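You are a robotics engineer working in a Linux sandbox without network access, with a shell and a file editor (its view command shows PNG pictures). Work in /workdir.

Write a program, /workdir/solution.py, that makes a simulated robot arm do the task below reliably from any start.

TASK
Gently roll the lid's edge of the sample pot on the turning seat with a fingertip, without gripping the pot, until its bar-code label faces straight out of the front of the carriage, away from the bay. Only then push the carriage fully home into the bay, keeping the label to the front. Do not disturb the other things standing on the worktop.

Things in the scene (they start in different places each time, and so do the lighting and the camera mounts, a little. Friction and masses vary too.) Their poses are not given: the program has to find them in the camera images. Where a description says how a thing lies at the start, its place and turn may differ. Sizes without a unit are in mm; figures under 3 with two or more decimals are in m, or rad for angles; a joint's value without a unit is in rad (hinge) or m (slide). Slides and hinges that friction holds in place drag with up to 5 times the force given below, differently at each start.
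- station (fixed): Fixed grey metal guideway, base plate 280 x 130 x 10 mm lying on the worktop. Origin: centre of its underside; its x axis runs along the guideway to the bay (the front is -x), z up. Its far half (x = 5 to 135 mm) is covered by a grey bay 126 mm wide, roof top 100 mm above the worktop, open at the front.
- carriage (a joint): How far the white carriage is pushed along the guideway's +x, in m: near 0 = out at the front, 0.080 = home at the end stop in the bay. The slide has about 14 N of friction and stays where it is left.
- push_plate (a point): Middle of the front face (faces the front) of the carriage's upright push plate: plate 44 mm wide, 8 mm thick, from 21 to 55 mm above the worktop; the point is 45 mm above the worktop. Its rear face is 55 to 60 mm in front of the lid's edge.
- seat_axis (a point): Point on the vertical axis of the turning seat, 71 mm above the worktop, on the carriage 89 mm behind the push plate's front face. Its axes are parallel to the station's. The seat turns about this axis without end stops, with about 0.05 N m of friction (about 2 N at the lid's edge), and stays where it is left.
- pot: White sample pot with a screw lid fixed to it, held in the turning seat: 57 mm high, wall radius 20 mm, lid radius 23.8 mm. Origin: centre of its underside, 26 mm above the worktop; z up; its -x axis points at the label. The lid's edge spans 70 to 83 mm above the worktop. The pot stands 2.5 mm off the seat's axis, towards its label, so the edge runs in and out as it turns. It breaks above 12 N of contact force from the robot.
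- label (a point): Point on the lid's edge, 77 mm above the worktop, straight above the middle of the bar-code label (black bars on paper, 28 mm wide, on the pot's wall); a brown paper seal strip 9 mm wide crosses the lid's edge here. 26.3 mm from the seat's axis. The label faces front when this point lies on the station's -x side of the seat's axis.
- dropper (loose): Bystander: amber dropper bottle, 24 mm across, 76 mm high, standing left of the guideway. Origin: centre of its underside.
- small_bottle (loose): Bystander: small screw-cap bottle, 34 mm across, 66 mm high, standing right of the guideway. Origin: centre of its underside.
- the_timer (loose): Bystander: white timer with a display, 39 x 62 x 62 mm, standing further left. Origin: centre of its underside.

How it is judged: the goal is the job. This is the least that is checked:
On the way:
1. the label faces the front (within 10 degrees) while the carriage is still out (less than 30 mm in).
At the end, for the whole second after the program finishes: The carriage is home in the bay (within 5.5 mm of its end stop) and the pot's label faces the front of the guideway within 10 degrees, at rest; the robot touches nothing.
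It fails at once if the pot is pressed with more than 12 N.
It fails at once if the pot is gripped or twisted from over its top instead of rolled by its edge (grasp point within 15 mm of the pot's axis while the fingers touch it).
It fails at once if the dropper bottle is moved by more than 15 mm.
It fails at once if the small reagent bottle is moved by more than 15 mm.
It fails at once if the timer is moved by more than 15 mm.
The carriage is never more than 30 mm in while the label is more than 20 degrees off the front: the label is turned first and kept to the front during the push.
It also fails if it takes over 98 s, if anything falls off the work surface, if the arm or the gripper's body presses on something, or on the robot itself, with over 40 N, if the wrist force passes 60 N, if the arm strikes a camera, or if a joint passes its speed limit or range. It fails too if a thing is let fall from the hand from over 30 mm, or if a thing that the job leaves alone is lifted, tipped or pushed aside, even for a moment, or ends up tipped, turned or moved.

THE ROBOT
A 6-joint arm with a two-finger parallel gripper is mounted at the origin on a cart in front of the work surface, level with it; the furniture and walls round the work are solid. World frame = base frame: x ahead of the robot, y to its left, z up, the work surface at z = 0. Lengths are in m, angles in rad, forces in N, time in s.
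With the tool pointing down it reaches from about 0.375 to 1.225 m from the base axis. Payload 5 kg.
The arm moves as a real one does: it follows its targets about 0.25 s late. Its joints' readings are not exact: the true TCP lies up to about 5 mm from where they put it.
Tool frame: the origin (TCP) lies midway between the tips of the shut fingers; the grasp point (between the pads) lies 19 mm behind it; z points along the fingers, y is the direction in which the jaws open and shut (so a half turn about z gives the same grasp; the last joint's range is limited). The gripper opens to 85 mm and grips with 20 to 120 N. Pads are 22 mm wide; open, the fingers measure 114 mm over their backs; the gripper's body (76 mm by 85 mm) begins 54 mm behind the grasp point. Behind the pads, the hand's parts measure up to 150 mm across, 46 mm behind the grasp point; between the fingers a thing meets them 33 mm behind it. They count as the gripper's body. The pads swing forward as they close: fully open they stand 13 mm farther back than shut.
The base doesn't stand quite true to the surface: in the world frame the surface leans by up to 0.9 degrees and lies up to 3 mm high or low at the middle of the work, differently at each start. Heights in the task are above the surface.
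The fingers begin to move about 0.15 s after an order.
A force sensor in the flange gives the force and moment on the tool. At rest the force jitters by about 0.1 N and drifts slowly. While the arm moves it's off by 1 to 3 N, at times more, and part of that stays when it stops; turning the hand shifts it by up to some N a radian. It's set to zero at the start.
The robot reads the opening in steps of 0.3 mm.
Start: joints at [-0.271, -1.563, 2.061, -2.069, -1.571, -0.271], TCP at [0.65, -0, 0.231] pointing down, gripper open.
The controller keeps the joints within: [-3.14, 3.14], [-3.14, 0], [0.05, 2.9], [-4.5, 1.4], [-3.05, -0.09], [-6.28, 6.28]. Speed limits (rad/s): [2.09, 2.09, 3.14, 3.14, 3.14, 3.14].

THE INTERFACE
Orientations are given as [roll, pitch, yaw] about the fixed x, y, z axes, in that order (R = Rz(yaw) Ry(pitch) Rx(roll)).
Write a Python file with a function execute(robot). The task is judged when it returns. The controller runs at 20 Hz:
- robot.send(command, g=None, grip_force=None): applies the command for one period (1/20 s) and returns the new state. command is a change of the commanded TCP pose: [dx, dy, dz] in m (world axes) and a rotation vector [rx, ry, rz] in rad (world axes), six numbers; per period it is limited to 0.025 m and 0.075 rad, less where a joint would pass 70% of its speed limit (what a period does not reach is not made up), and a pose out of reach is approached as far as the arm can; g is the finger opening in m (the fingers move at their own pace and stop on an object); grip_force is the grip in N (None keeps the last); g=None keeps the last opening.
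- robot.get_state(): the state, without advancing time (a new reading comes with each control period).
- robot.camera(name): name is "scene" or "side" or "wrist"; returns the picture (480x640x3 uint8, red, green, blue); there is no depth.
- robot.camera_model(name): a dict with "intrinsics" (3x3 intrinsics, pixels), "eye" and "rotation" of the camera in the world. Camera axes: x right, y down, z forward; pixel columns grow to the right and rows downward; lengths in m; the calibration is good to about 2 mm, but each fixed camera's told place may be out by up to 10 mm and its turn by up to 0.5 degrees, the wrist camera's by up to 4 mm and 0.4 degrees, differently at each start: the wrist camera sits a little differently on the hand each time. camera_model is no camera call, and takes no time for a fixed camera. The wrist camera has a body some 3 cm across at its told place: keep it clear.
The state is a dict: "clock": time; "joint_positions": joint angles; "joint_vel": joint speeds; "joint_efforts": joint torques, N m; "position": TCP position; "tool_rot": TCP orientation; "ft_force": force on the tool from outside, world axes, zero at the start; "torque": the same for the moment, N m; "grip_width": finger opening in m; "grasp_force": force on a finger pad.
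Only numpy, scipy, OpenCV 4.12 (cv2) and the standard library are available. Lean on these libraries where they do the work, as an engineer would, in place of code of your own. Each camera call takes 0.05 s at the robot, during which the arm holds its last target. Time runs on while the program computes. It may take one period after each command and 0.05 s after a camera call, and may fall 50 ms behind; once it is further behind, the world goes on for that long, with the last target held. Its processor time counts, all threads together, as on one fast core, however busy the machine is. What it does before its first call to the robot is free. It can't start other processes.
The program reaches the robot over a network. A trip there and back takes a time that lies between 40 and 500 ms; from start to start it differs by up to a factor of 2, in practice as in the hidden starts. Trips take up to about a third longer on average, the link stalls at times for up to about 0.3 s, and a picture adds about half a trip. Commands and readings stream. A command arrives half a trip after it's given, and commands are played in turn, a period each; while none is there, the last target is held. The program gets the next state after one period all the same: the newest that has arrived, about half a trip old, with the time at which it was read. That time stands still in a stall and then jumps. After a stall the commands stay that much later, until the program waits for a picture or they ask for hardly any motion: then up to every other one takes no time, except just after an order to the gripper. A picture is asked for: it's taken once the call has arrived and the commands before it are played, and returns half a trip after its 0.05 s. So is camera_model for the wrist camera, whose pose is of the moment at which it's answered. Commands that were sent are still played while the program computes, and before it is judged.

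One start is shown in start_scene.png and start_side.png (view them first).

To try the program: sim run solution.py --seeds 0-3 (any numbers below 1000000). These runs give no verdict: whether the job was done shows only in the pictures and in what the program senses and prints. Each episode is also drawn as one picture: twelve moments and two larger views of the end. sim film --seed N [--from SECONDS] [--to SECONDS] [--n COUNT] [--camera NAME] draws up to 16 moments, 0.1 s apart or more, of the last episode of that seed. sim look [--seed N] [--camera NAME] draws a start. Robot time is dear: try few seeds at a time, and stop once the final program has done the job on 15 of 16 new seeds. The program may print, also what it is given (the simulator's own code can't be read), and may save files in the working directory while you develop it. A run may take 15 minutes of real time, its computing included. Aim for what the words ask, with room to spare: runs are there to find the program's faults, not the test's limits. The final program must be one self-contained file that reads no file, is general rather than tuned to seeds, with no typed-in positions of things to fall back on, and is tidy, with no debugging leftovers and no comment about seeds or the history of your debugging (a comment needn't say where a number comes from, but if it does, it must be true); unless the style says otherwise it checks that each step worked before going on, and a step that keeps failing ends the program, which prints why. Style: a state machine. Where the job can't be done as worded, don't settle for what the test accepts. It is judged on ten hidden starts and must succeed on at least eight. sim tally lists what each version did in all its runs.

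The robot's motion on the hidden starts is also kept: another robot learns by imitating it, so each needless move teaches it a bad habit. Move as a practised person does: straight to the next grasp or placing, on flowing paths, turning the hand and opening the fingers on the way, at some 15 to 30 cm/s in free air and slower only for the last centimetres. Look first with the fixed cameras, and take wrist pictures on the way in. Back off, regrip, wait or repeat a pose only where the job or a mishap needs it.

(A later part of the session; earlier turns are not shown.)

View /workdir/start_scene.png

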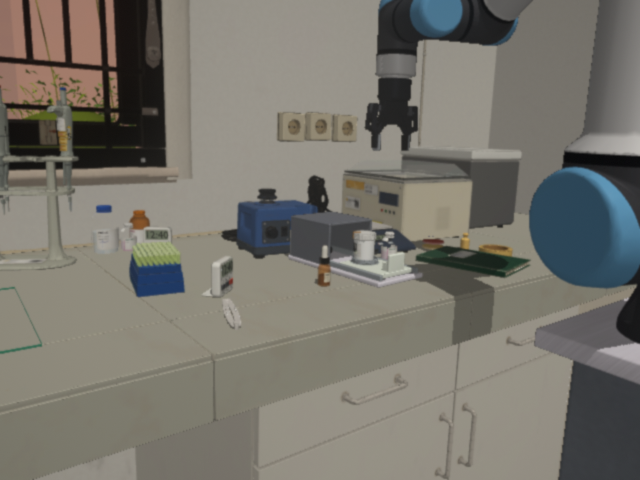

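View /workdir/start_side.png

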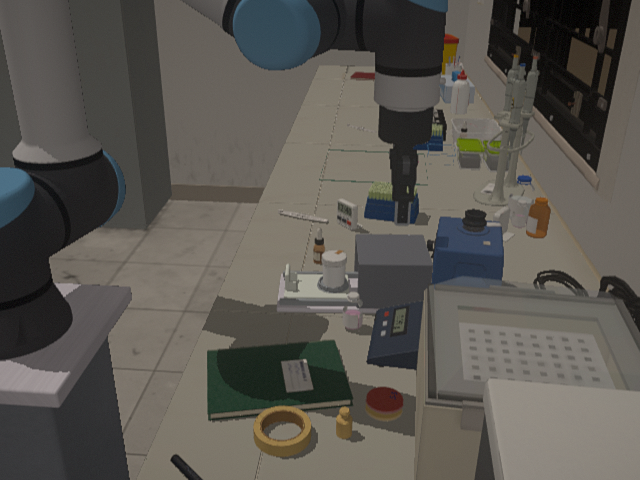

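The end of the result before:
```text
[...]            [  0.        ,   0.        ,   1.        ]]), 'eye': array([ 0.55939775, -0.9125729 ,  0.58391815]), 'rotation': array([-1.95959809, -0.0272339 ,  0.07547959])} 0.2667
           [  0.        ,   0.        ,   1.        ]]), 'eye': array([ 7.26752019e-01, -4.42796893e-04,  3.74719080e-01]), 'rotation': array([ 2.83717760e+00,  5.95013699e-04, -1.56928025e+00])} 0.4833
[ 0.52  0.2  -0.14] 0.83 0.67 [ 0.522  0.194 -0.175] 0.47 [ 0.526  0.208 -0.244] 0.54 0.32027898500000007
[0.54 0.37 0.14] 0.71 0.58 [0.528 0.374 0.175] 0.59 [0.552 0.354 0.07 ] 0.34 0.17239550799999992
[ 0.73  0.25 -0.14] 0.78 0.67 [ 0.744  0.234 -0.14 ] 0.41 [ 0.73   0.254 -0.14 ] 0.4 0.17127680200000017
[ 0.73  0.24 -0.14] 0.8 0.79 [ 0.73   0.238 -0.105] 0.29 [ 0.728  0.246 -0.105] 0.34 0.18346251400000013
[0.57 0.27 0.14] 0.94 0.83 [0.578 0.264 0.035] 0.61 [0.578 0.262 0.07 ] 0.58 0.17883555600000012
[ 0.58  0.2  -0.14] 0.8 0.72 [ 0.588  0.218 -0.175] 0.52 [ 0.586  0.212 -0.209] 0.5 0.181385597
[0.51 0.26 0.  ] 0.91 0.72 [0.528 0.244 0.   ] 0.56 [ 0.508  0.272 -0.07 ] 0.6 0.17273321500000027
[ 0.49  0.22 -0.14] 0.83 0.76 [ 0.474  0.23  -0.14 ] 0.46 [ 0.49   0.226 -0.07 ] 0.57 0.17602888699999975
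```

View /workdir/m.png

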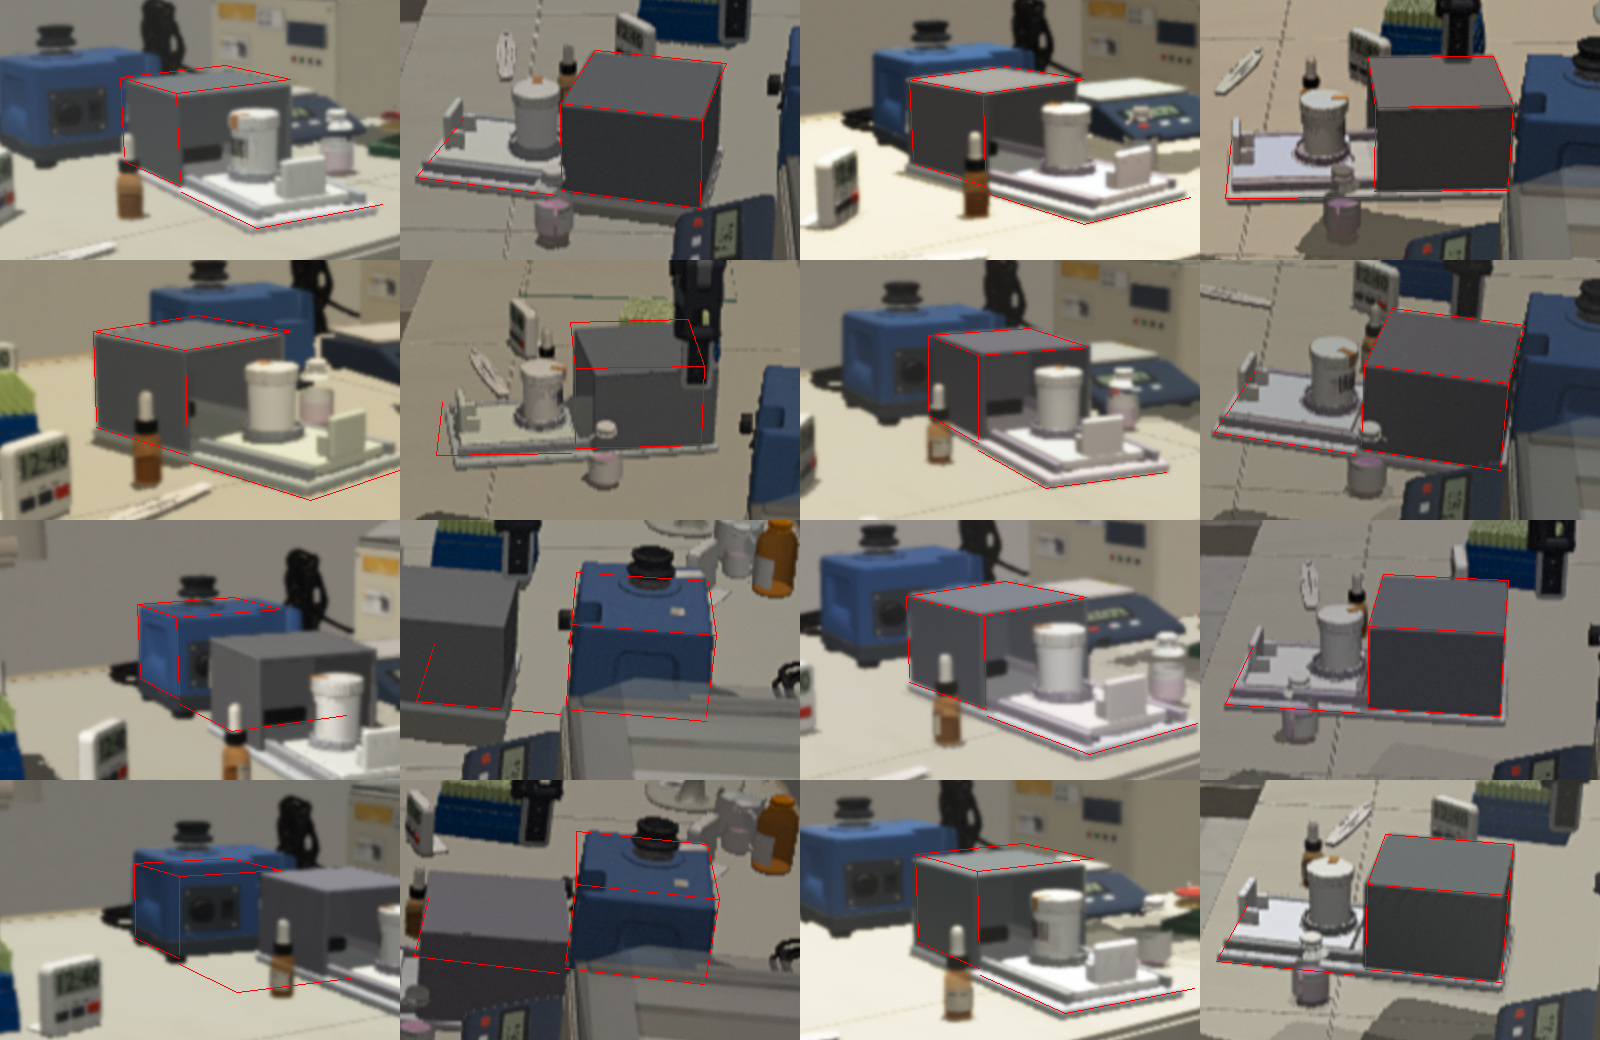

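```bash
cd /workdir; cat > base.py <<'E'
import cv2
import numpy as np
from scipy.spatial.transform import Rotation

DT = 0.05
BAY_FRONT, BAY_BACK, BAY_HALF, ROOF_Z = 0.005, 0.135, 0.063, 0.100
BASE_FRONT, BASE_HALF = -0.140, 0.065

def unit(angle):
    return np.array([np.cos(angle), np.sin(angle)])

def grid(*axes):
    return np.stack(np.meshgrid(*axes, indexing="ij"), -1).reshape(-1, len(axes))

def to_world(poses, points):
    """Station-frame points (m, 3) placed at each pose (n, [x, y, yaw]): (n, m, 3)."""
    x, y, yaw = np.atleast_2d(poses).T[:, :, None]
    px, py, pz = np.reshape(points, (-1, 3)).T
    c, s = np.cos(yaw), np.sin(yaw)
    return np.stack([x + c * px - s * py, y + s * px + c * py, pz + 0 * x], -1)

class View:
    def __init__(self, image, intrinsics, eye, rotation):
        self.image, self.eye, self.rotation = image, np.asarray(eye), rotation
        self.focal, self.centre = intrinsics[0, 0], intrinsics[:2, 2]
    def project(self, points):
        local = (points - self.eye) @ self.rotation
        return (local[..., :2] / local[..., 2:] * self.focal + self.centre).astype(np.float32)
    def on_plane(self, pixels, z):
        pixels = np.atleast_2d(pixels)
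        rays = np.c_[(pixels - self.centre) / self.focal, np.ones(len(pixels))] @ self.rotation.T
        return self.eye + rays * ((z - self.eye[2]) / rays[:, 2:])

def sample(picture, pixels):
    return cv2.remap(picture, pixels, None, cv2.INTER_LINEAR)

def edge_field(image, blur):
    grey = cv2.cvtColor(image, cv2.COLOR_RGB2GRAY).astype(np.float32)
    level = cv2.GaussianBlur(np.log(grey + 20), (0, 0), blur)
    slope = np.dstack([cv2.Sobel(level, -1, 1, 0), cv2.Sobel(level, -1, 0, 1)]) * (blur / 8)
    return slope / (np.linalg.norm(slope, axis=2, keepdims=True) + np.float32(0.03))

def station_edges(side):
    f, b, w, h = BAY_FRONT, BAY_BACK, side * BAY_HALF, ROOF_Z
    return np.array([
        [(f, -w, h), (b, -w, h)], [(f, w, h), (b, w, h)], [(f, -w, h), (f, w, h)], [(b, -w, h), (b, w, h)],
        [(f, w, 0.015), (f, w, h)], [(b, w, 0.015), (b, w, h)], [(f, w, 0.01), (b, w, 0.01)],
        [(BASE_FRONT, w, 0.005), (0, w, 0.005)], [(BASE_FRONT, -w, 0.005), (BASE_FRONT, w, 0.005)]])

def edge_score(view, field, poses, edges, count):
    t = ((np.arange(count) + 0.5) / count)[:, None]
    pixels = view.project(to_world(poses, edges[:, :1] * (1 - t) + edges[:, 1:] * t))
    slope = sample(field, pixels).reshape(len(poses), len(edges), count, 2)
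    pixels = pixels.reshape(slope.shape)
    run = pixels[:, :, -1:] - pixels[:, :, :1]
    run /= np.linalg.norm(run, axis=-1, keepdims=True)
    across = np.abs(slope[..., 0] * run[..., 1] - slope[..., 1] * run[..., 0])
    return (across - np.abs((slope * run).sum(-1))).mean((1, 2))

def grey_wall_score(view, poses, side):
    hsv = cv2.cvtColor(cv2.blur(view.image, (3, 3)), cv2.COLOR_RGB2HSV)
    value = hsv[..., 2]
    rough = cv2.morphologyEx(value, cv2.MORPH_GRADIENT, np.ones((3, 3), np.uint8))
    wall = (hsv[..., 1] < 70) & (value < np.percentile(value, 60)) & (value > 20) & (rough < 8)
    points = grid(np.linspace(0.025, 0.115, 4), [side * BAY_HALF], [0.035, 0.06, 0.085])
    return sample(wall.astype(np.float32), view.project(to_world(poses, points))).mean(1)

def find_station(views):
    sides = [np.sign(v.eye[1]) for v in views]
    places = grid(np.arange(0.35, 0.95, 0.01), np.arange(-0.55, 0.55, 0.01), [0.0])
    greys = np.min([grey_wall_score(v, places, s) for v, s in zip(views, sides)], 0)
    places = places[np.argsort(-greys)[:600]]
    poses = (places[:, None] + grid([0], [0], np.radians(np.arange(-30, 31, 5)))).reshape(-1, 3)
    fields = [edge_field(v.image, 2.5) for v in views]
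    def score(poses):
        return np.mean([edge_score(v, f, poses, station_edges(s), 6) + 0.3 * grey_wall_score(v, poses, s)
                        for v, f, s in zip(views, fields, sides)], 0)
    sc=score(poses)
    best = poses[sc.argmax()]
    rival=sc[np.linalg.norm(poses[:,:2]-best[:2],axis=1)>.05].max()
    steps = np.arange(-0.009, 0.01, 0.003)
    poses = best + grid(steps, steps, np.radians(np.arange(-6, 7, 1.5)))
    scores = score(poses)
    return poses[scores.argmax()], scores.max(), rival

def fixed_view(image, model):
    return View(image, model["intrinsics"], model["eye"], Rotation.from_euler("xyz", model["rotation"]).as_matrix())
E
cat > t1.py <<'E'
from base import *
import pickle,glob,time
for f in sorted(glob.glob('data/p*')):
    d=pickle.load(open(f,'rb')); t=time.process_time()
    print(find_station([fixed_view(d[n],d[n+'_m']) for n in ['scene','side']]),time.process_time()-t)
E
python3 t1.py
cat > e1_main.py <<'E'
import pickle,os
def execute(robot):
    d={}
    for n in ['scene','side']:
        d[n]=robot.camera(n); d[n+'_m']=robot.camera_model(n)
    pose,sc,_=find_station([fixed_view(d[n],d[n+'_m']) for n in ['scene','side']])
    d['pose']=pose
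    s=robot.get_state(); p=np.array(s['position']); yaw=0
    log=[]
    def move(q,y,T):
        nonlocal p,yaw
        n=int(T/DT);p0=p.copy();y0=yaw
        for i in range(1,n+1):
            u=i/n;u=u*u*u*(10-15*u+6*u*u)
            pn=p0+(q-p0)*u;yn=y0+(y-y0)*u
            s=robot.send(np.r_[pn-p,0,0,yn-yaw],g=0.0,grip_force=40);p=pn;yaw=yn;log.append((p.copy(),yaw,s))
    d['w']=[]
    for loc,T in [((-.08,0,.17),2.0),((-.085,0,.115),1.0)]:
        move(to_world(pose,loc)[0,0],pose[2],T)
        move(p.copy(),yaw,.6)
        d['w'].append((robot.camera('wrist'),robot.camera_model('wrist'),robot.send(np.zeros(6))))
    d['side2']=robot.camera('side');d['scene2']=robot.camera('scene')
    d['log']=log
    pickle.dump(d,open('data/w%02d.pkl'%len([f for f in os.listdir('data') if f[0]=='w']),'wb'))
E
cat base.py e1_main.py > e1.py; for s in 0 1 2 3; do sim run e1.py --seeds $s; done
python3 -c "
import pickle,glob,cv2,numpy as np
ds=[pickle.load(open(f,'rb')) for f in sorted(glob.glob('data/w*'))]
cv2.imwrite('m.png',np.vstack([np.hstack([d['w'][0][0],d['w'][1][0]]) for d in ds])[...,::-1])"
```

View /workdir/m.png

```text
(array([ 0.52      ,  0.197     , -0.20071286]), np.float32(0.6941734), np.float32(0.48301876)) 0.2797106770000001
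(array([0.563     , 0.36      , 0.17453293]), np.float32(0.5992904), np.float32(0.48749325)) 0.10559536800000013
(array([ 0.547     ,  0.26      , -0.17453293]), np.float32(0.62761676), np.float32(0.4526114)) 0.10325837300000007
(array([0.58      , 0.133     , 0.02617994]), np.float32(0.637076), np.float32(0.47333196)) 0.10272682199999994
(array([0.574     , 0.263     , 0.08726646]), np.float32(0.79966235), np.float32(0.5035695)) 0.10528622200000015
(array([ 0.587     ,  0.22      , -0.23561945]), np.float32(0.69463044), np.float32(0.5102361)) 0.10223295300000013
(array([ 0.51      ,  0.257     , -0.08726646]), np.float32(0.77813894), np.float32(0.56544924)) 0.10337675400000013
(array([ 0.49      ,  0.223     , -0.08726646]), np.float32(0.7201972), np.float32(0.5862673)) 0.10585966600000019
seed 0: ran (6.82 s, 0.14 s of it while the program computed)
  peaks (forces smoothed over 0.04 s; joint_speed as a share of its limit): {'wrist_N': 0.61, 'joint_speed': 0.16}
seed 0 drawn, picture: /workdir/pics/film_9_0.png
1 run
seed 1: ran (6.7 s, 0.13 s of it while the program computed)
  peaks (forces smoothed over 0.04 s; joint_speed as a share of its limit): {'wrist_N': 0.77, 'joint_speed': 0.25}
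seed 1 drawn, picture: /workdir/pics/film_10_1.png
1 run
seed 2: ran (6.82 s, 0.12 s of it while the program computed)
  peaks (forces smoothed over 0.04 s; joint_speed as a share of its limit): {'wrist_N': 0.67, 'joint_speed': 0.21}
seed 2 drawn, picture: /workdir/pics/film_11_2.png
1 run
seed 3: ran (6.72 s, 0.11 s of it while the program computed)
  peaks (forces smoothed over 0.04 s; joint_speed as a share of its limit): {'wrist_N': 0.42, 'joint_speed': 0.08}
seed 3 drawn, picture: /workdir/pics/film_12_3.png
1 run
```

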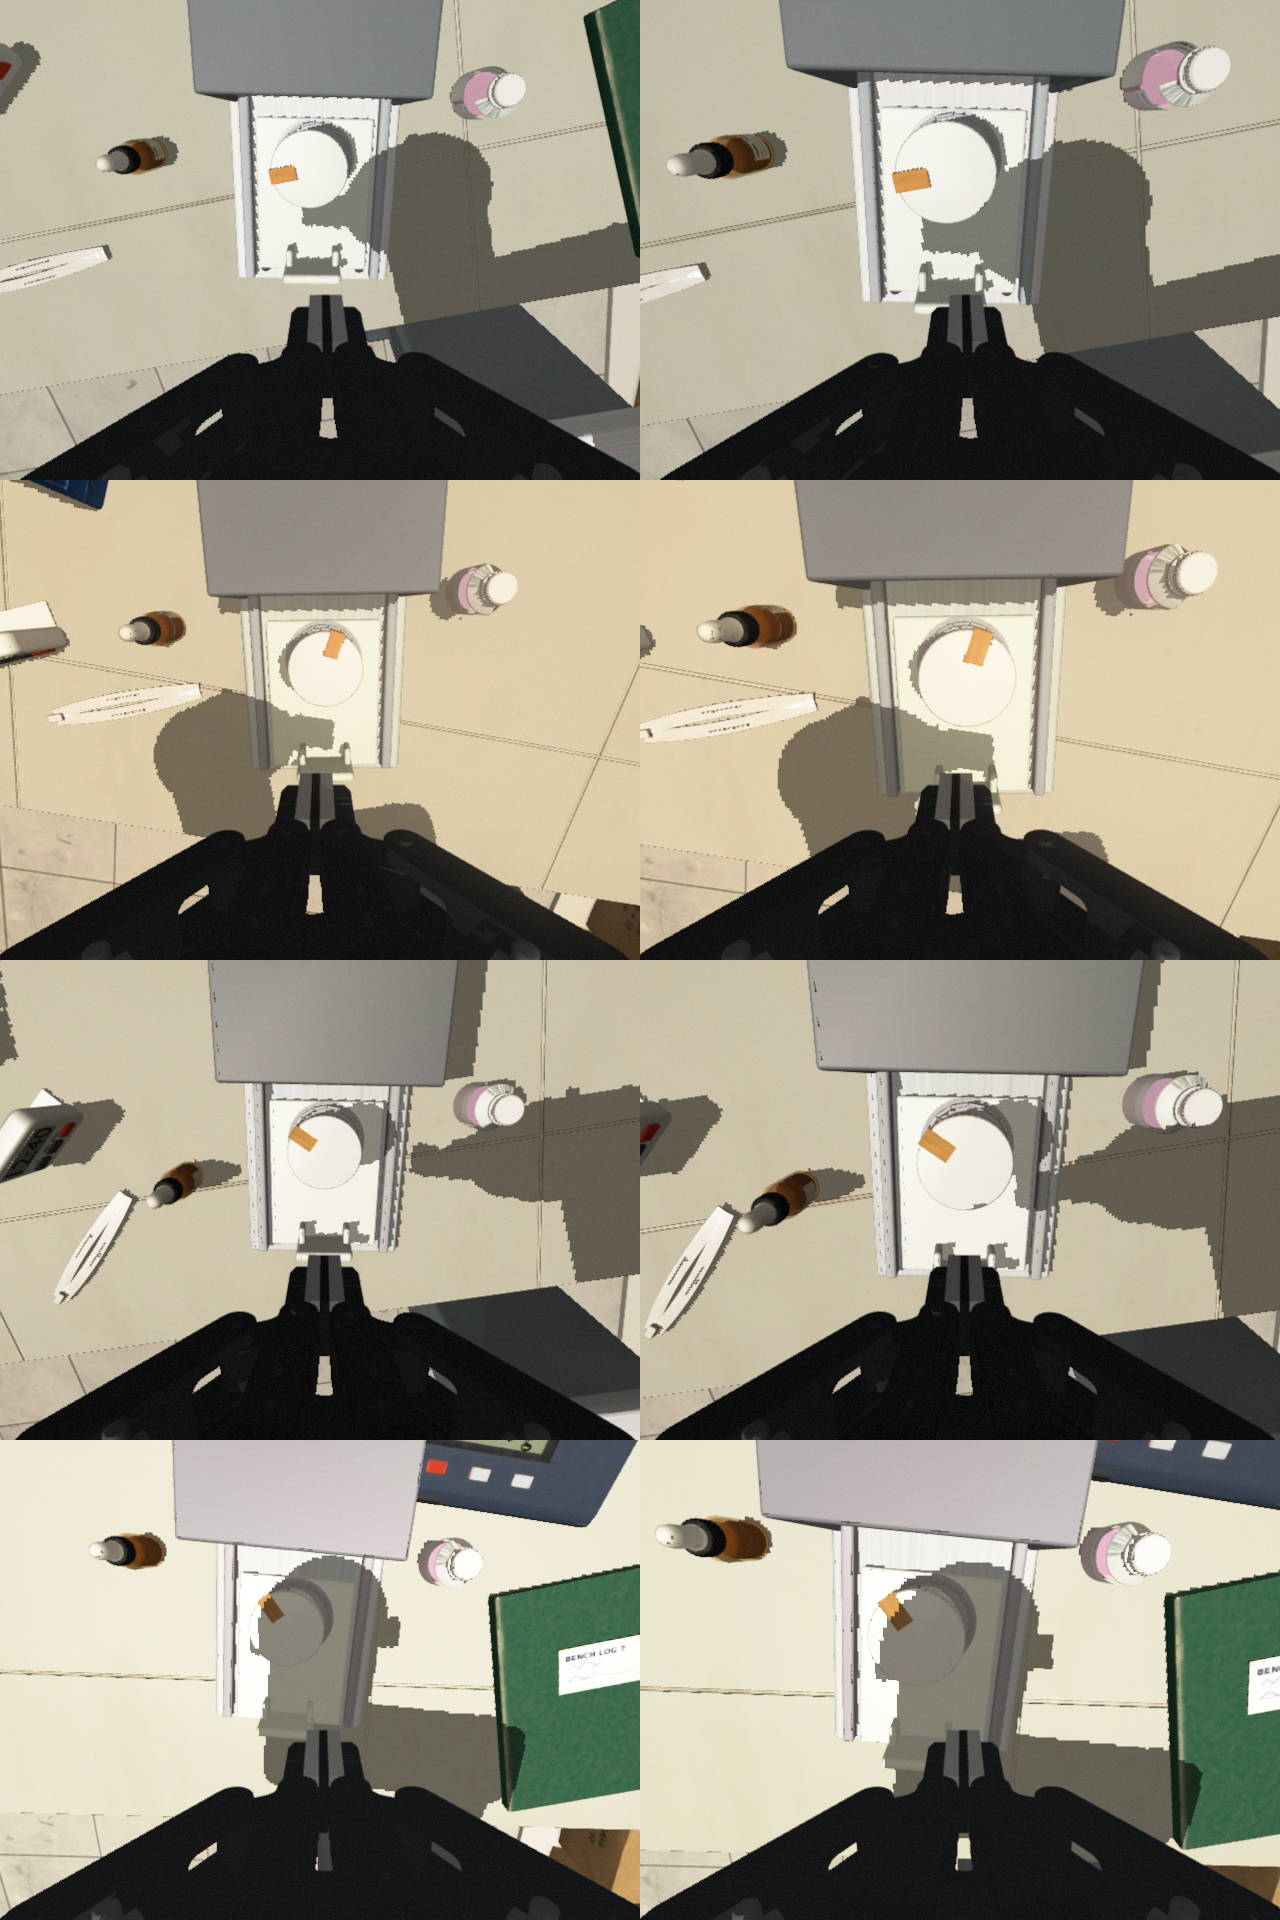

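```bash
cd /workdir; cat > t2.py <<'E'
from base import *
import pickle,glob
np.set_printoptions(precision=4,suppress=True,linewidth=170)
ds=[pickle.load(open(f,'rb')) for f in sorted(glob.glob('data/w*'))]
r=[];r2=[]
for d in ds:
    im,m,s=d['w'][1]; v=fixed_view(im,m)
    Rt=Rotation.from_euler('xyz',s['tool_rot']).as_matrix()
    print(Rt.T@(v.eye-s['position']), Rotation.from_matrix(Rt.T@v.rotation).as_euler('xyz'),s['grip_width'],s['grasp_force'],s['ft_force'])
    P=grid(np.arange(.005,-.085,-.0002),np.arange(.045,-.045,-.0002),[.083])
    uv=v.project(to_world(d['pose'],P)).reshape(450,450,2)
    r.append(cv2.remap(im,uv,None,cv2.INTER_CUBIC))
    r2.append(cv2.resize((np.clip(im[270:420,250:400]/255.,0,1)**.6*255).astype(np.uint8),None,fx=3,fy=3,interpolation=cv2.INTER_CUBIC))
    tips=np.array([[.011,-.007,0],[.011,.007,0],[0,0,0]])@Rt.T+s['position']
    for u in v.project(tips): cv2.circle(r2[-1],tuple(((u-[250,270])*3+1).astype(int)),2,(255,0,0),-1)
cv2.imwrite('m.png',np.vstack([np.hstack(r),np.hstack(r2)])[...,::-1])
for p,y,s in ds[0]['log'][::2]: print(round(s['clock'],3),p,s['position']-p,s['ft_force'].round(2),s['torque'].round(3),round(s['grip_width'],4),round(s['grasp_force'],2))
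E
python3 t2.py
```

View /workdir/m.png

```text
[ 0.0768  0.0004 -0.1434] [-0.3045 -0.0007  1.5693] 0.0 0.0 [ 0.6633 -0.2033 -0.0135]
Traceback (most recent call last):
  File "/workdir/t2.py", line 11, in <module>
    uv=v.project(to_world(d['pose'],P)).reshape(450,450,2)
ValueError: cannot reshape array of size 405900 into shape (450,450,2)
```

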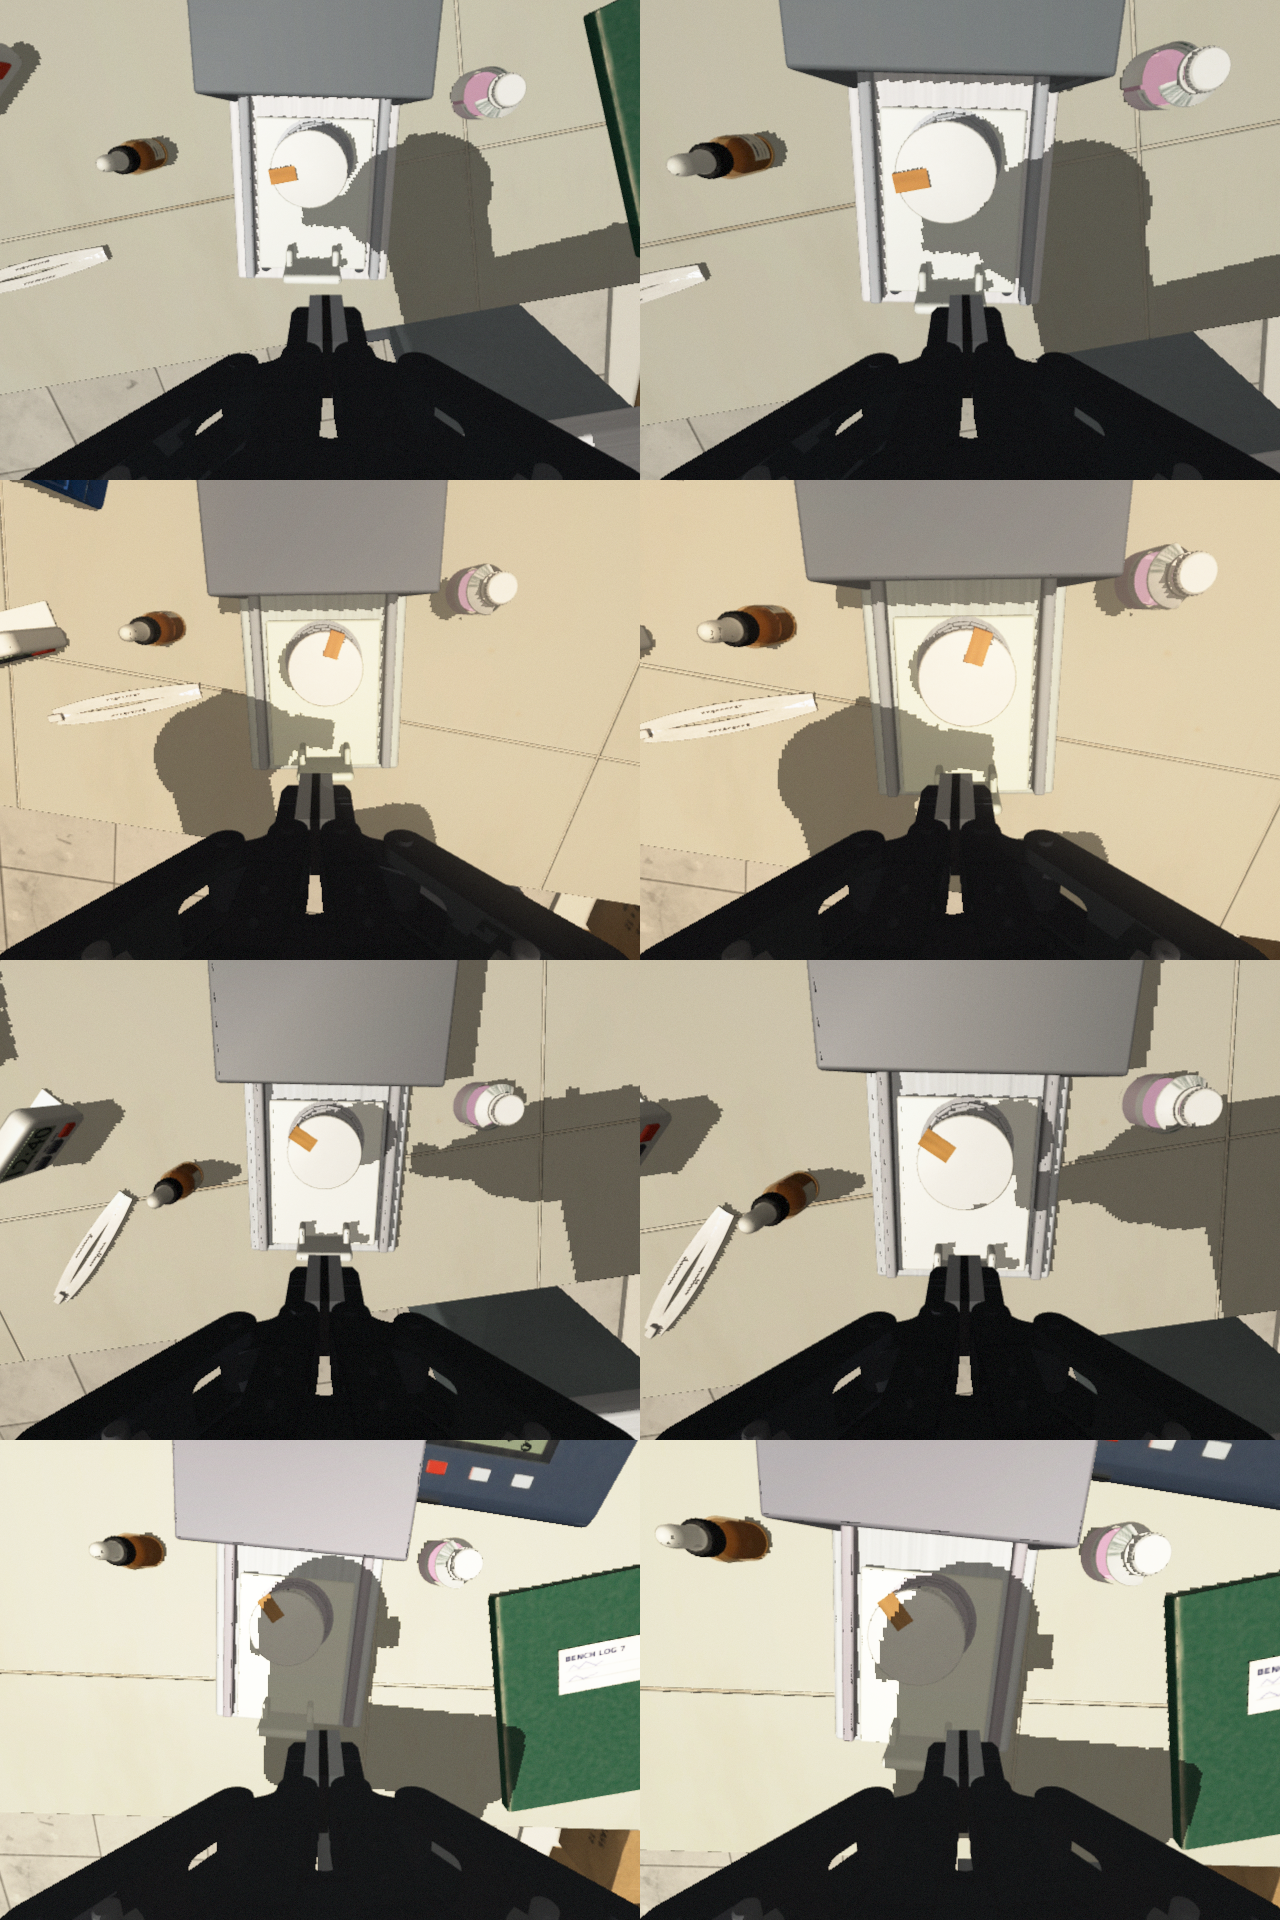

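```bash
cd /workdir; sed -i 's/np.arange(.005,-.085,-.0002),np.arange(.045,-.045,-.0002)/np.linspace(.005,-.085,450),np.linspace(.045,-.045,450)/' t2.py; python3 t2.py
```

View /workdir/m.png

```text
[ 0.0768  0.0004 -0.1434] [-0.3045 -0.0007  1.5693] 0.0 0.0 [ 0.6633 -0.2033 -0.0135]
[ 0.0767  0.0005 -0.1434] [-0.3045 -0.0007  1.5693] 0.0 0.0 [0.5642 0.6604 0.325 ]
[ 0.0768  0.0004 -0.1434] [-0.3045 -0.0007  1.5693] 0.0 0.0 [ 0.0981 -0.0384  0.2267]
[ 0.0767  0.0004 -0.1434] [-0.3046 -0.0006  1.5693] 0.0 0.0 [-0.1146  0.0485  0.0798]
0.467 [0.65   0.     0.2313] [ 0.0001 -0.0001  0.0001] [-0.13  0.05  0.14] [-0.01   0.015 -0.   ] 0.0855 0.0
0.567 [0.6492 0.0008 0.2311] [ 0.0008 -0.0008  0.0002] [-0.04 -0.33 -0.1 ] [ 0.    -0.003  0.011] 0.0855 0.0
0.675 [0.6467 0.0034 0.2304] [ 0.0033 -0.0033  0.001 ] [-0.01  0.04  0.14] [-0.009 -0.008  0.015] 0.0821 0.0
0.767 [0.6416 0.0086 0.2289] [ 0.0081 -0.0082  0.0024] [-0.21 -0.2   0.2 ] [-0.013 -0.014  0.002] 0.0698 0.0
0.867 [0.6336 0.0168 0.2265] [ 0.0148 -0.0151  0.0044] [ 0.29 -0.56 -0.23] [-0.034 -0.037  0.004] 0.0553 0.0
0.975 [0.6226 0.028  0.2233] [ 0.0228 -0.0233  0.0067] [ 0.11 -0.43 -0.23] [-0.057 -0.052 -0.017] 0.0388 0.0
1.075 [0.6088 0.0421 0.2192] [ 0.0317 -0.0323  0.0093] [ 0.26 -0.08  0.17] [-0.069 -0.057 -0.014] 0.0228 0.0
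1.167 [0.5927 0.0586 0.2145] [ 0.0412 -0.0418  0.0121] [ 0.81 -0.53 -0.36] [-0.058 -0.063 -0.006] 0.0086 0.0
1.275 [0.5747 0.077  0.2092] [ 0.0484 -0.049   0.0143] [ 0.2  -0.66  0.26] [-0.08  -0.06   0.003] 0.0 0.0
1.367 [0.5556 0.0965 0.2035] [ 0.056  -0.0565  0.0166] [ 0.35  1.21 -0.54] [-0.055 -0.055  0.008] 0.0 0.0
1.458 [0.5361 0.1164 0.1978] [ 0.0621 -0.0624  0.0184] [ 0.72 -0.76 -0.71] [-0.042 -0.065  0.004] 0.0 0.0
1.575 [0.5169 0.136  0.1922] [ 0.0618 -0.0617  0.0183] [0.27 0.03 0.01] [-0.038 -0.036 -0.001] 0.0 0.0
1.675 [0.499  0.1543 0.1869] [ 0.0618 -0.0614  0.0183] [ 0.33 -0.82  0.02] [-0.003 -0.034 -0.006] 0.0 0.0
1.775 [0.4828 0.1708 0.1821] [ 0.0594 -0.0588  0.0176] [ 0.22  0.94 -0.3 ] [-0.003 -0.017 -0.004] 0.0 0.0
1.875 [0.469  0.1849 0.1781] [ 0.0548 -0.0539  0.0162] [ 0.86 -0.2  -0.01] [ 0.026 -0.007 -0.   ] 0.0 0.0
1.975 [0.4581 0.1961 0.1748] [ 0.0482 -0.0473  0.0142] [ 0.61 -0.81 -0.09] [ 0.039  0.004 -0.006] 0.0 0.0
2.058 [0.45   0.2043 0.1725] [ 0.0427 -0.0418  0.0126] [ 0.73  0.09 -0.06] [0.032 0.012 0.001] 0.0 0.0
2.175 [0.445  0.2095 0.171 ] [ 0.0312 -0.0304  0.0091] [-0.32  0.13 -0.14] [ 0.045  0.026 -0.008] 0.0 0.0
2.275 [0.4424 0.2121 0.1702] [ 0.0223 -0.0216  0.0065] [0.94 0.67 0.21] [ 0.046  0.045 -0.002] 0.0 0.0
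2.367 [0.4416 0.2129 0.17  ] [ 0.0149 -0.0143  0.0044] [ 0.04  0.13 -0.7 ] [ 0.038  0.02  -0.004] 0.0 0.0
2.467 [0.4416 0.2129 0.17  ] [ 0.0085 -0.0081  0.0025] [ 0.84  0.29 -0.14] [ 0.039  0.02  -0.012] 0.0 0.0
2.575 [0.4416 0.2129 0.17  ] [ 0.0042 -0.0041  0.0012] [ 0.84 -0.28  0.06] [ 0.025  0.001 -0.011] 0.0 0.0
2.667 [0.4416 0.2129 0.17  ] [ 0.0023 -0.0022  0.0007] [ 0.94 -0.17 -0.23] [ 0.022 -0.011 -0.009] 0.0 0.0
2.775 [0.4416 0.2129 0.17  ] [ 0.001  -0.001   0.0003] [ 1.16 -0.41 -0.6 ] [-0.009 -0.024 -0.018] 0.0 0.0
2.875 [0.4416 0.2129 0.17  ] [ 0.0005 -0.0005  0.0002] [ 1.11 -0.57 -0.34] [-0.002 -0.033 -0.011] 0.0 0.0
2.958 [0.4416 0.2129 0.17  ] [ 0.0003 -0.0002  0.0001] [ 1.27 -0.21 -0.07] [-0.012 -0.036 -0.01 ] 0.0 0.0
3.383 [0.4416 0.213  0.1695] [0.0001 0.     0.0005] [ 1.28 -0.41 -0.34] [-0.015 -0.048 -0.002] 0.0 0.0
3.483 [0.4413 0.213  0.1668] [ 0.0003 -0.      0.0032] [ 1.29 -0.41  0.  ] [-0.011 -0.041  0.001] 0.0 0.0
3.583 [0.4408 0.2131 0.161 ] [ 0.0008 -0.0002  0.0086] [ 1.3  -0.55  0.09] [-0.012 -0.043 -0.017] 0.0 0.0
3.683 [0.4401 0.2133 0.1525] [ 0.0015 -0.0003  0.0158] [ 1.17 -0.22  0.26] [-0.    -0.041 -0.007] 0.0 0.0
3.783 [0.4392 0.2134 0.1425] [ 0.0021 -0.0004  0.0226] [ 1.09 -0.78  0.65] [ 0.001 -0.035 -0.013] 0.0 0.0
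3.883 [0.4383 0.2136 0.1325] [ 0.0026 -0.0004  0.0271] [ 1.42 -0.42  0.34] [-0.001 -0.049 -0.012] 0.0 0.0
3.975 [0.4375 0.2138 0.124 ] [ 0.0028 -0.0005  0.0288] [ 0.96 -0.41  0.31] [-0.005 -0.038 -0.002] 0.0 0.0
4.075 [0.437  0.2139 0.1182] [ 0.0026 -0.0004  0.026 ] [ 1.26 -0.53  0.58] [-0.009 -0.032 -0.018] 0.0 0.0
4.167 [0.4367 0.2139 0.1155] [ 0.0021 -0.0004  0.0207] [ 0.7  -0.89 -0.13] [ 0.002 -0.036 -0.011] 0.0 0.0
4.283 [0.4367 0.2139 0.115 ] [ 0.0012 -0.0002  0.0123] [ 1.   -0.25 -0.49] [-0.009 -0.034 -0.013] 0.0 0.0
4.367 [0.4367 0.2139 0.115 ] [ 0.0008 -0.0001  0.0076] [ 0.46 -0.15 -0.7 ] [-0.005 -0.033 -0.001] 0.0 0.0
4.483 [0.4367 0.2139 0.115 ] [ 0.0003 -0.0001  0.0036] [ 0.92  0.04 -0.16] [ 0.008 -0.028 -0.004] 0.0 0.0
4.567 [0.4367 0.2139 0.115 ] [ 0.0002 -0.      0.002 ] [ 1.19 -0.28 -0.08] [-0.003 -0.039 -0.012] 0.0 0.0
4.683 [0.4367 0.2139 0.115 ] [ 0.0001 -0.      0.0009] [ 0.49 -0.55  0.45] [-0.014 -0.03  -0.02 ] 0.0 0.0
4.783 [0.4367 0.2139 0.115 ] [0.     0.     0.0004] [ 0.77 -0.27 -0.15] [-0.005 -0.033 -0.011] 0.0 0.0
```

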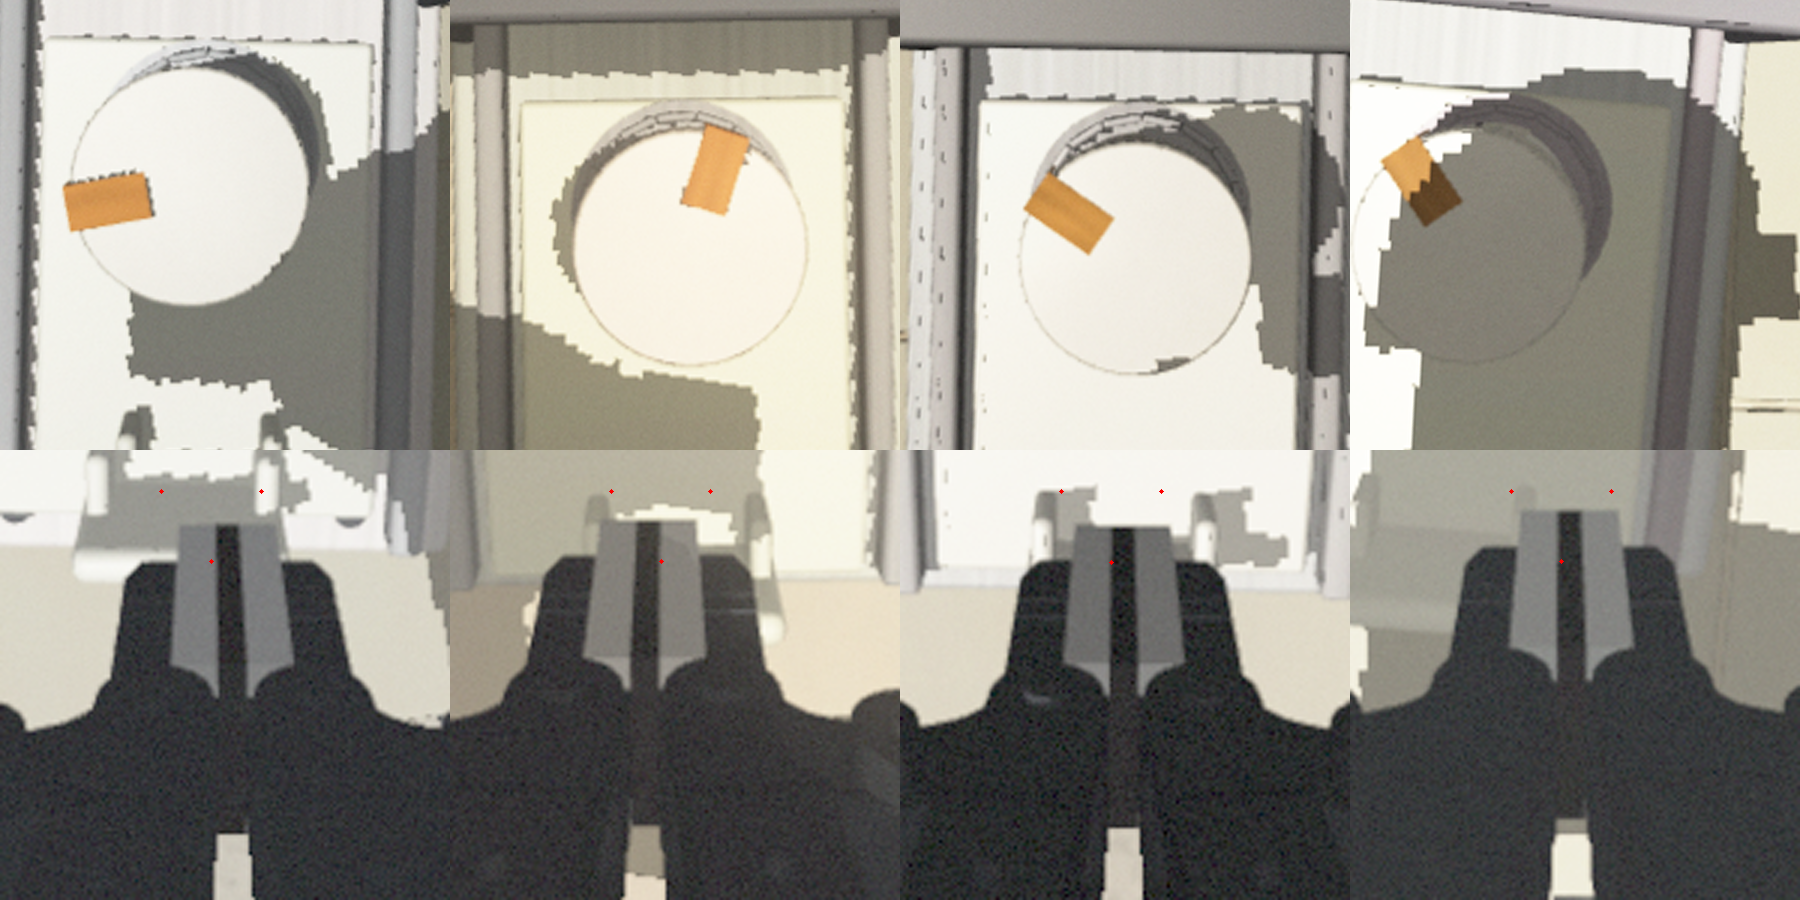

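```bash
cd /workdir; cat > vis.py <<'E'
from scipy.optimize import minimize, least_squares
LID_RADIUS, LID_TOP, POT_OFFSET = 0.0238, 0.083, 0.0025

def wrap(a): return (a + np.pi) % (2 * np.pi) - np.pi

def fit_roof(view, guess):
    f, b, w = BAY_FRONT, BAY_FRONT + 0.04, BAY_HALF
    edges = np.array([[(f, -w, ROOF_Z), (f, 0, ROOF_Z)], [(f, 0, ROOF_Z), (f, w, ROOF_Z)],
                      [(f, -w, ROOF_Z), (b, -w, ROOF_Z)], [(f, w, ROOF_Z), (b, w, ROOF_Z)]])
    steps = np.arange(-0.03, 0.031, 0.002)
    poses = guess + grid(steps, steps, np.radians(np.arange(-10, 11, 2)))
    pose = poses[edge_score(view, edge_field(view.image, 3), poses, edges, 8).argmax()]
    x = np.r_[pose, 0]
    for blur in (2.5, 1.0):
        field = edge_field(view.image, blur, 0.15)
        cost = lambda x: -edge_score(view, field, x[None, :3], edges + [0, 0, x[3]], 30)[0]
        fit = minimize(cost, x, method="Nelder-Mead", options=dict(
            initial_simplex=np.vstack([x, x + np.diag([0.001, 0.001, 0.015, 0.002]) * blur / 2]), xatol=5e-5, fatol=1e-3))
        x = fit.x
    return x[:3], x[3], -fit.fun

def find_seal(view, near, z):
    """Centre, long-axis angle, size of the seal"""
    step, n = 0.00025, 361
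    axis = (np.arange(n) - n // 2) * step
    points = grid(near[0] + axis, near[1] + axis, [z])
    top = cv2.GaussianBlur(sample(view.image, view.project(points).reshape(n, n, 2)), (0, 0), 1)
    hsv = cv2.cvtColor(top, cv2.COLOR_RGB2HSV)
    mask = cv2.inRange(hsv, (5, 110, 35), (25, 255, 255))
    mask = cv2.morphologyEx(mask, cv2.MORPH_OPEN, np.ones((5, 5), np.uint8))
    count, labels, stats, _ = cv2.connectedComponentsWithStats(mask)
    k = 1 + stats[1:, cv2.CC_STAT_AREA].argmax()
    spots = points[labels.ravel() == k, :2]
    (cx, cy), (a, b), turn = cv2.minAreaRect((spots * 1000).astype(np.float32))
    return np.array([cx, cy]) / 1000, np.radians(turn + (90 if b > a else 0)), max(a, b), min(a, b), len(spots) * step ** 2 * 1e6

def fit_lid(view, guess, z):
    grey = np.log(cv2.cvtColor(view.image, cv2.COLOR_RGB2GRAY).astype(np.float32) + 20)
    grey = cv2.GaussianBlur(grey, (0, 0), 0.6)
    rays = unit(np.linspace(0, 2 * np.pi, 90, endpoint=False)).T
    def ring(c, dr):
        xy = c[:, None, :2] + (c[:, None, 2:] + dr) * rays
        return sample(grey, view.project(np.dstack([xy, np.full(xy.shape[:2], z)])))
    def score(c):
        inner, near, rim = ring(c, -0.0018), ring(c, -0.001), ring(c, 0)
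        drop = np.maximum(near - rim - np.abs(inner - near), 0)
        return (drop / (drop + 0.03)).mean(1)
    best = np.r_[guess, LID_RADIUS]
    for step, n, m in ((0.0005, 10, 1), (0.0002, 3, 4), (0.0001, 2, 2)):
        c = best + grid(np.arange(-n, n + 1), np.arange(-n, n + 1), np.arange(-m, m + 1)) * step
        s = score(c); best = c[s.argmax()]
    return best[:2], best[2], s.max()

def find_tip(view):
    """Pixel of the middle of the pads' end edge"""
    pass
E
sed -i 's/def edge_field(image, blur):/def edge_field(image, blur, soft=0.03):/; s/np.float32(0.03))/np.float32(soft))/' base.py
cat > t3.py <<'E'
exec(open('base.py').read());exec(open('vis.py').read())
import pickle,glob,time
np.set_printoptions(precision=4,suppress=True,linewidth=170)
ds=[pickle.load(open(f,'rb')) for f in sorted(glob.glob('data/w*'))]
for d in ds:
  for im,m,s in d['w']:
    v=fixed_view(im,m);t=time.process_time()
    pose,dz,sc=fit_roof(v,d['pose']);t1=time.process_time()
    near=to_world(pose,(-.035,0,0))[0,0,:2]
    c,a,l,w,area=find_seal(v,near,LID_TOP+dz)
    if unit(a)@(c-near)<0:a+=np.pi
    g=c-.0163*unit(a)
    cen,r,q=fit_lid(v,g,LID_TOP+dz)
    a2=np.arctan2(*(c-cen)[::-1])
    seat=cen-POT_OFFSET*unit(a2)
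    loc=Rotation.from_euler('z',-pose[2]).apply(np.r_[seat-pose[:2],0])
    print(pose,'%.4f %.2f'%(dz,sc),'seal %.1f %.1f %.0f'%(l,w,area),np.degrees(wrap(np.array([a,a2]))).round(1),'d %.4f'%np.linalg.norm(c-cen),cen,'%.4f %.2f'%(r,q),loc[:2],'%.2f %.2f'%(t1-t,time.process_time()-t1))
d=ds[3]
ims=[]
for n in ['scene','side']:
    v=fixed_view(d[n+'2'],d[n+'_m']);u=v.project(d['w'][1][2]['position']).astype(int)
    ims.append(cv2.resize(v.image[u[1]-70:u[1]+60,u[0]-60:u[0]+60],None,fx=6,fy=6,interpolation=cv2.INTER_CUBIC))
cv2.imwrite('m.png',(255*(np.hstack(ims)/255.)**.6)[...,::-1])
E
python3 t3.py
```

View /workdir/m.png

```text
[ 0.5244  0.2001 -0.221 ] 0.0045 0.41 seal 15.8 8.8 136 [87.4 89.2] d 0.0163 [0.4904 0.2103] 0.0231 0.72 [-0.035 -0.   ] 0.08 0.07
[ 0.5254  0.1997 -0.2227] 0.0041 0.33 seal 16.0 8.9 140 [87.7 89.1] d 0.0165 [0.4903 0.2099] 0.0233 0.79 [-0.036  -0.0003] 0.24 0.08
[0.5593 0.358  0.1883] 0.0012 0.37 seal 16.3 8.9 138 [-7.7 -9.5] d 0.0162 [0.5201 0.3497] 0.0233 0.71 [-0.0424  0.0001] 0.22 0.09
[0.5591 0.3577 0.1907] 0.0009 0.34 seal 16.5 9.1 141 [-7.4 -9.6] d 0.0162 [0.52   0.3496] 0.0235 0.72 [-0.0423  0.0003] 0.22 0.08
[ 0.5358  0.2575 -0.1906] -0.0012 0.40 seal 15.9 9.0 135 [45. 47.] d 0.0162 [0.5008 0.2657] 0.0234 0.70 [-0.0373 -0.0007] 0.22 0.07
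[ 0.5357  0.2576 -0.1909] -0.0007 0.41 seal 15.7 8.8 137 [45.  46.5] d 0.0162 [0.5007 0.2659] 0.0233 0.71 [-0.0373 -0.0006] 0.22 0.08
[ 0.5783  0.1499 -0.0664] -0.0006 0.33 seal 15.6 8.9 131 [34.5 37. ] d 0.0162 [0.535  0.1535] 0.0231 0.47 [-0.0454 -0.001 ] 0.22 0.08
[ 0.5767  0.1488 -0.0605] 0.0015 0.38 seal 15.7 8.9 132 [35.2 37.6] d 0.0161 [0.5355 0.1531] 0.0230 0.55 [-0.0433  0.0001] 0.23 0.08
[ WARN:0@0.942] global loadsave.cpp:1063 imwrite_ Unsupported depth image for selected encoder is fallbacked to CV_8U.
```

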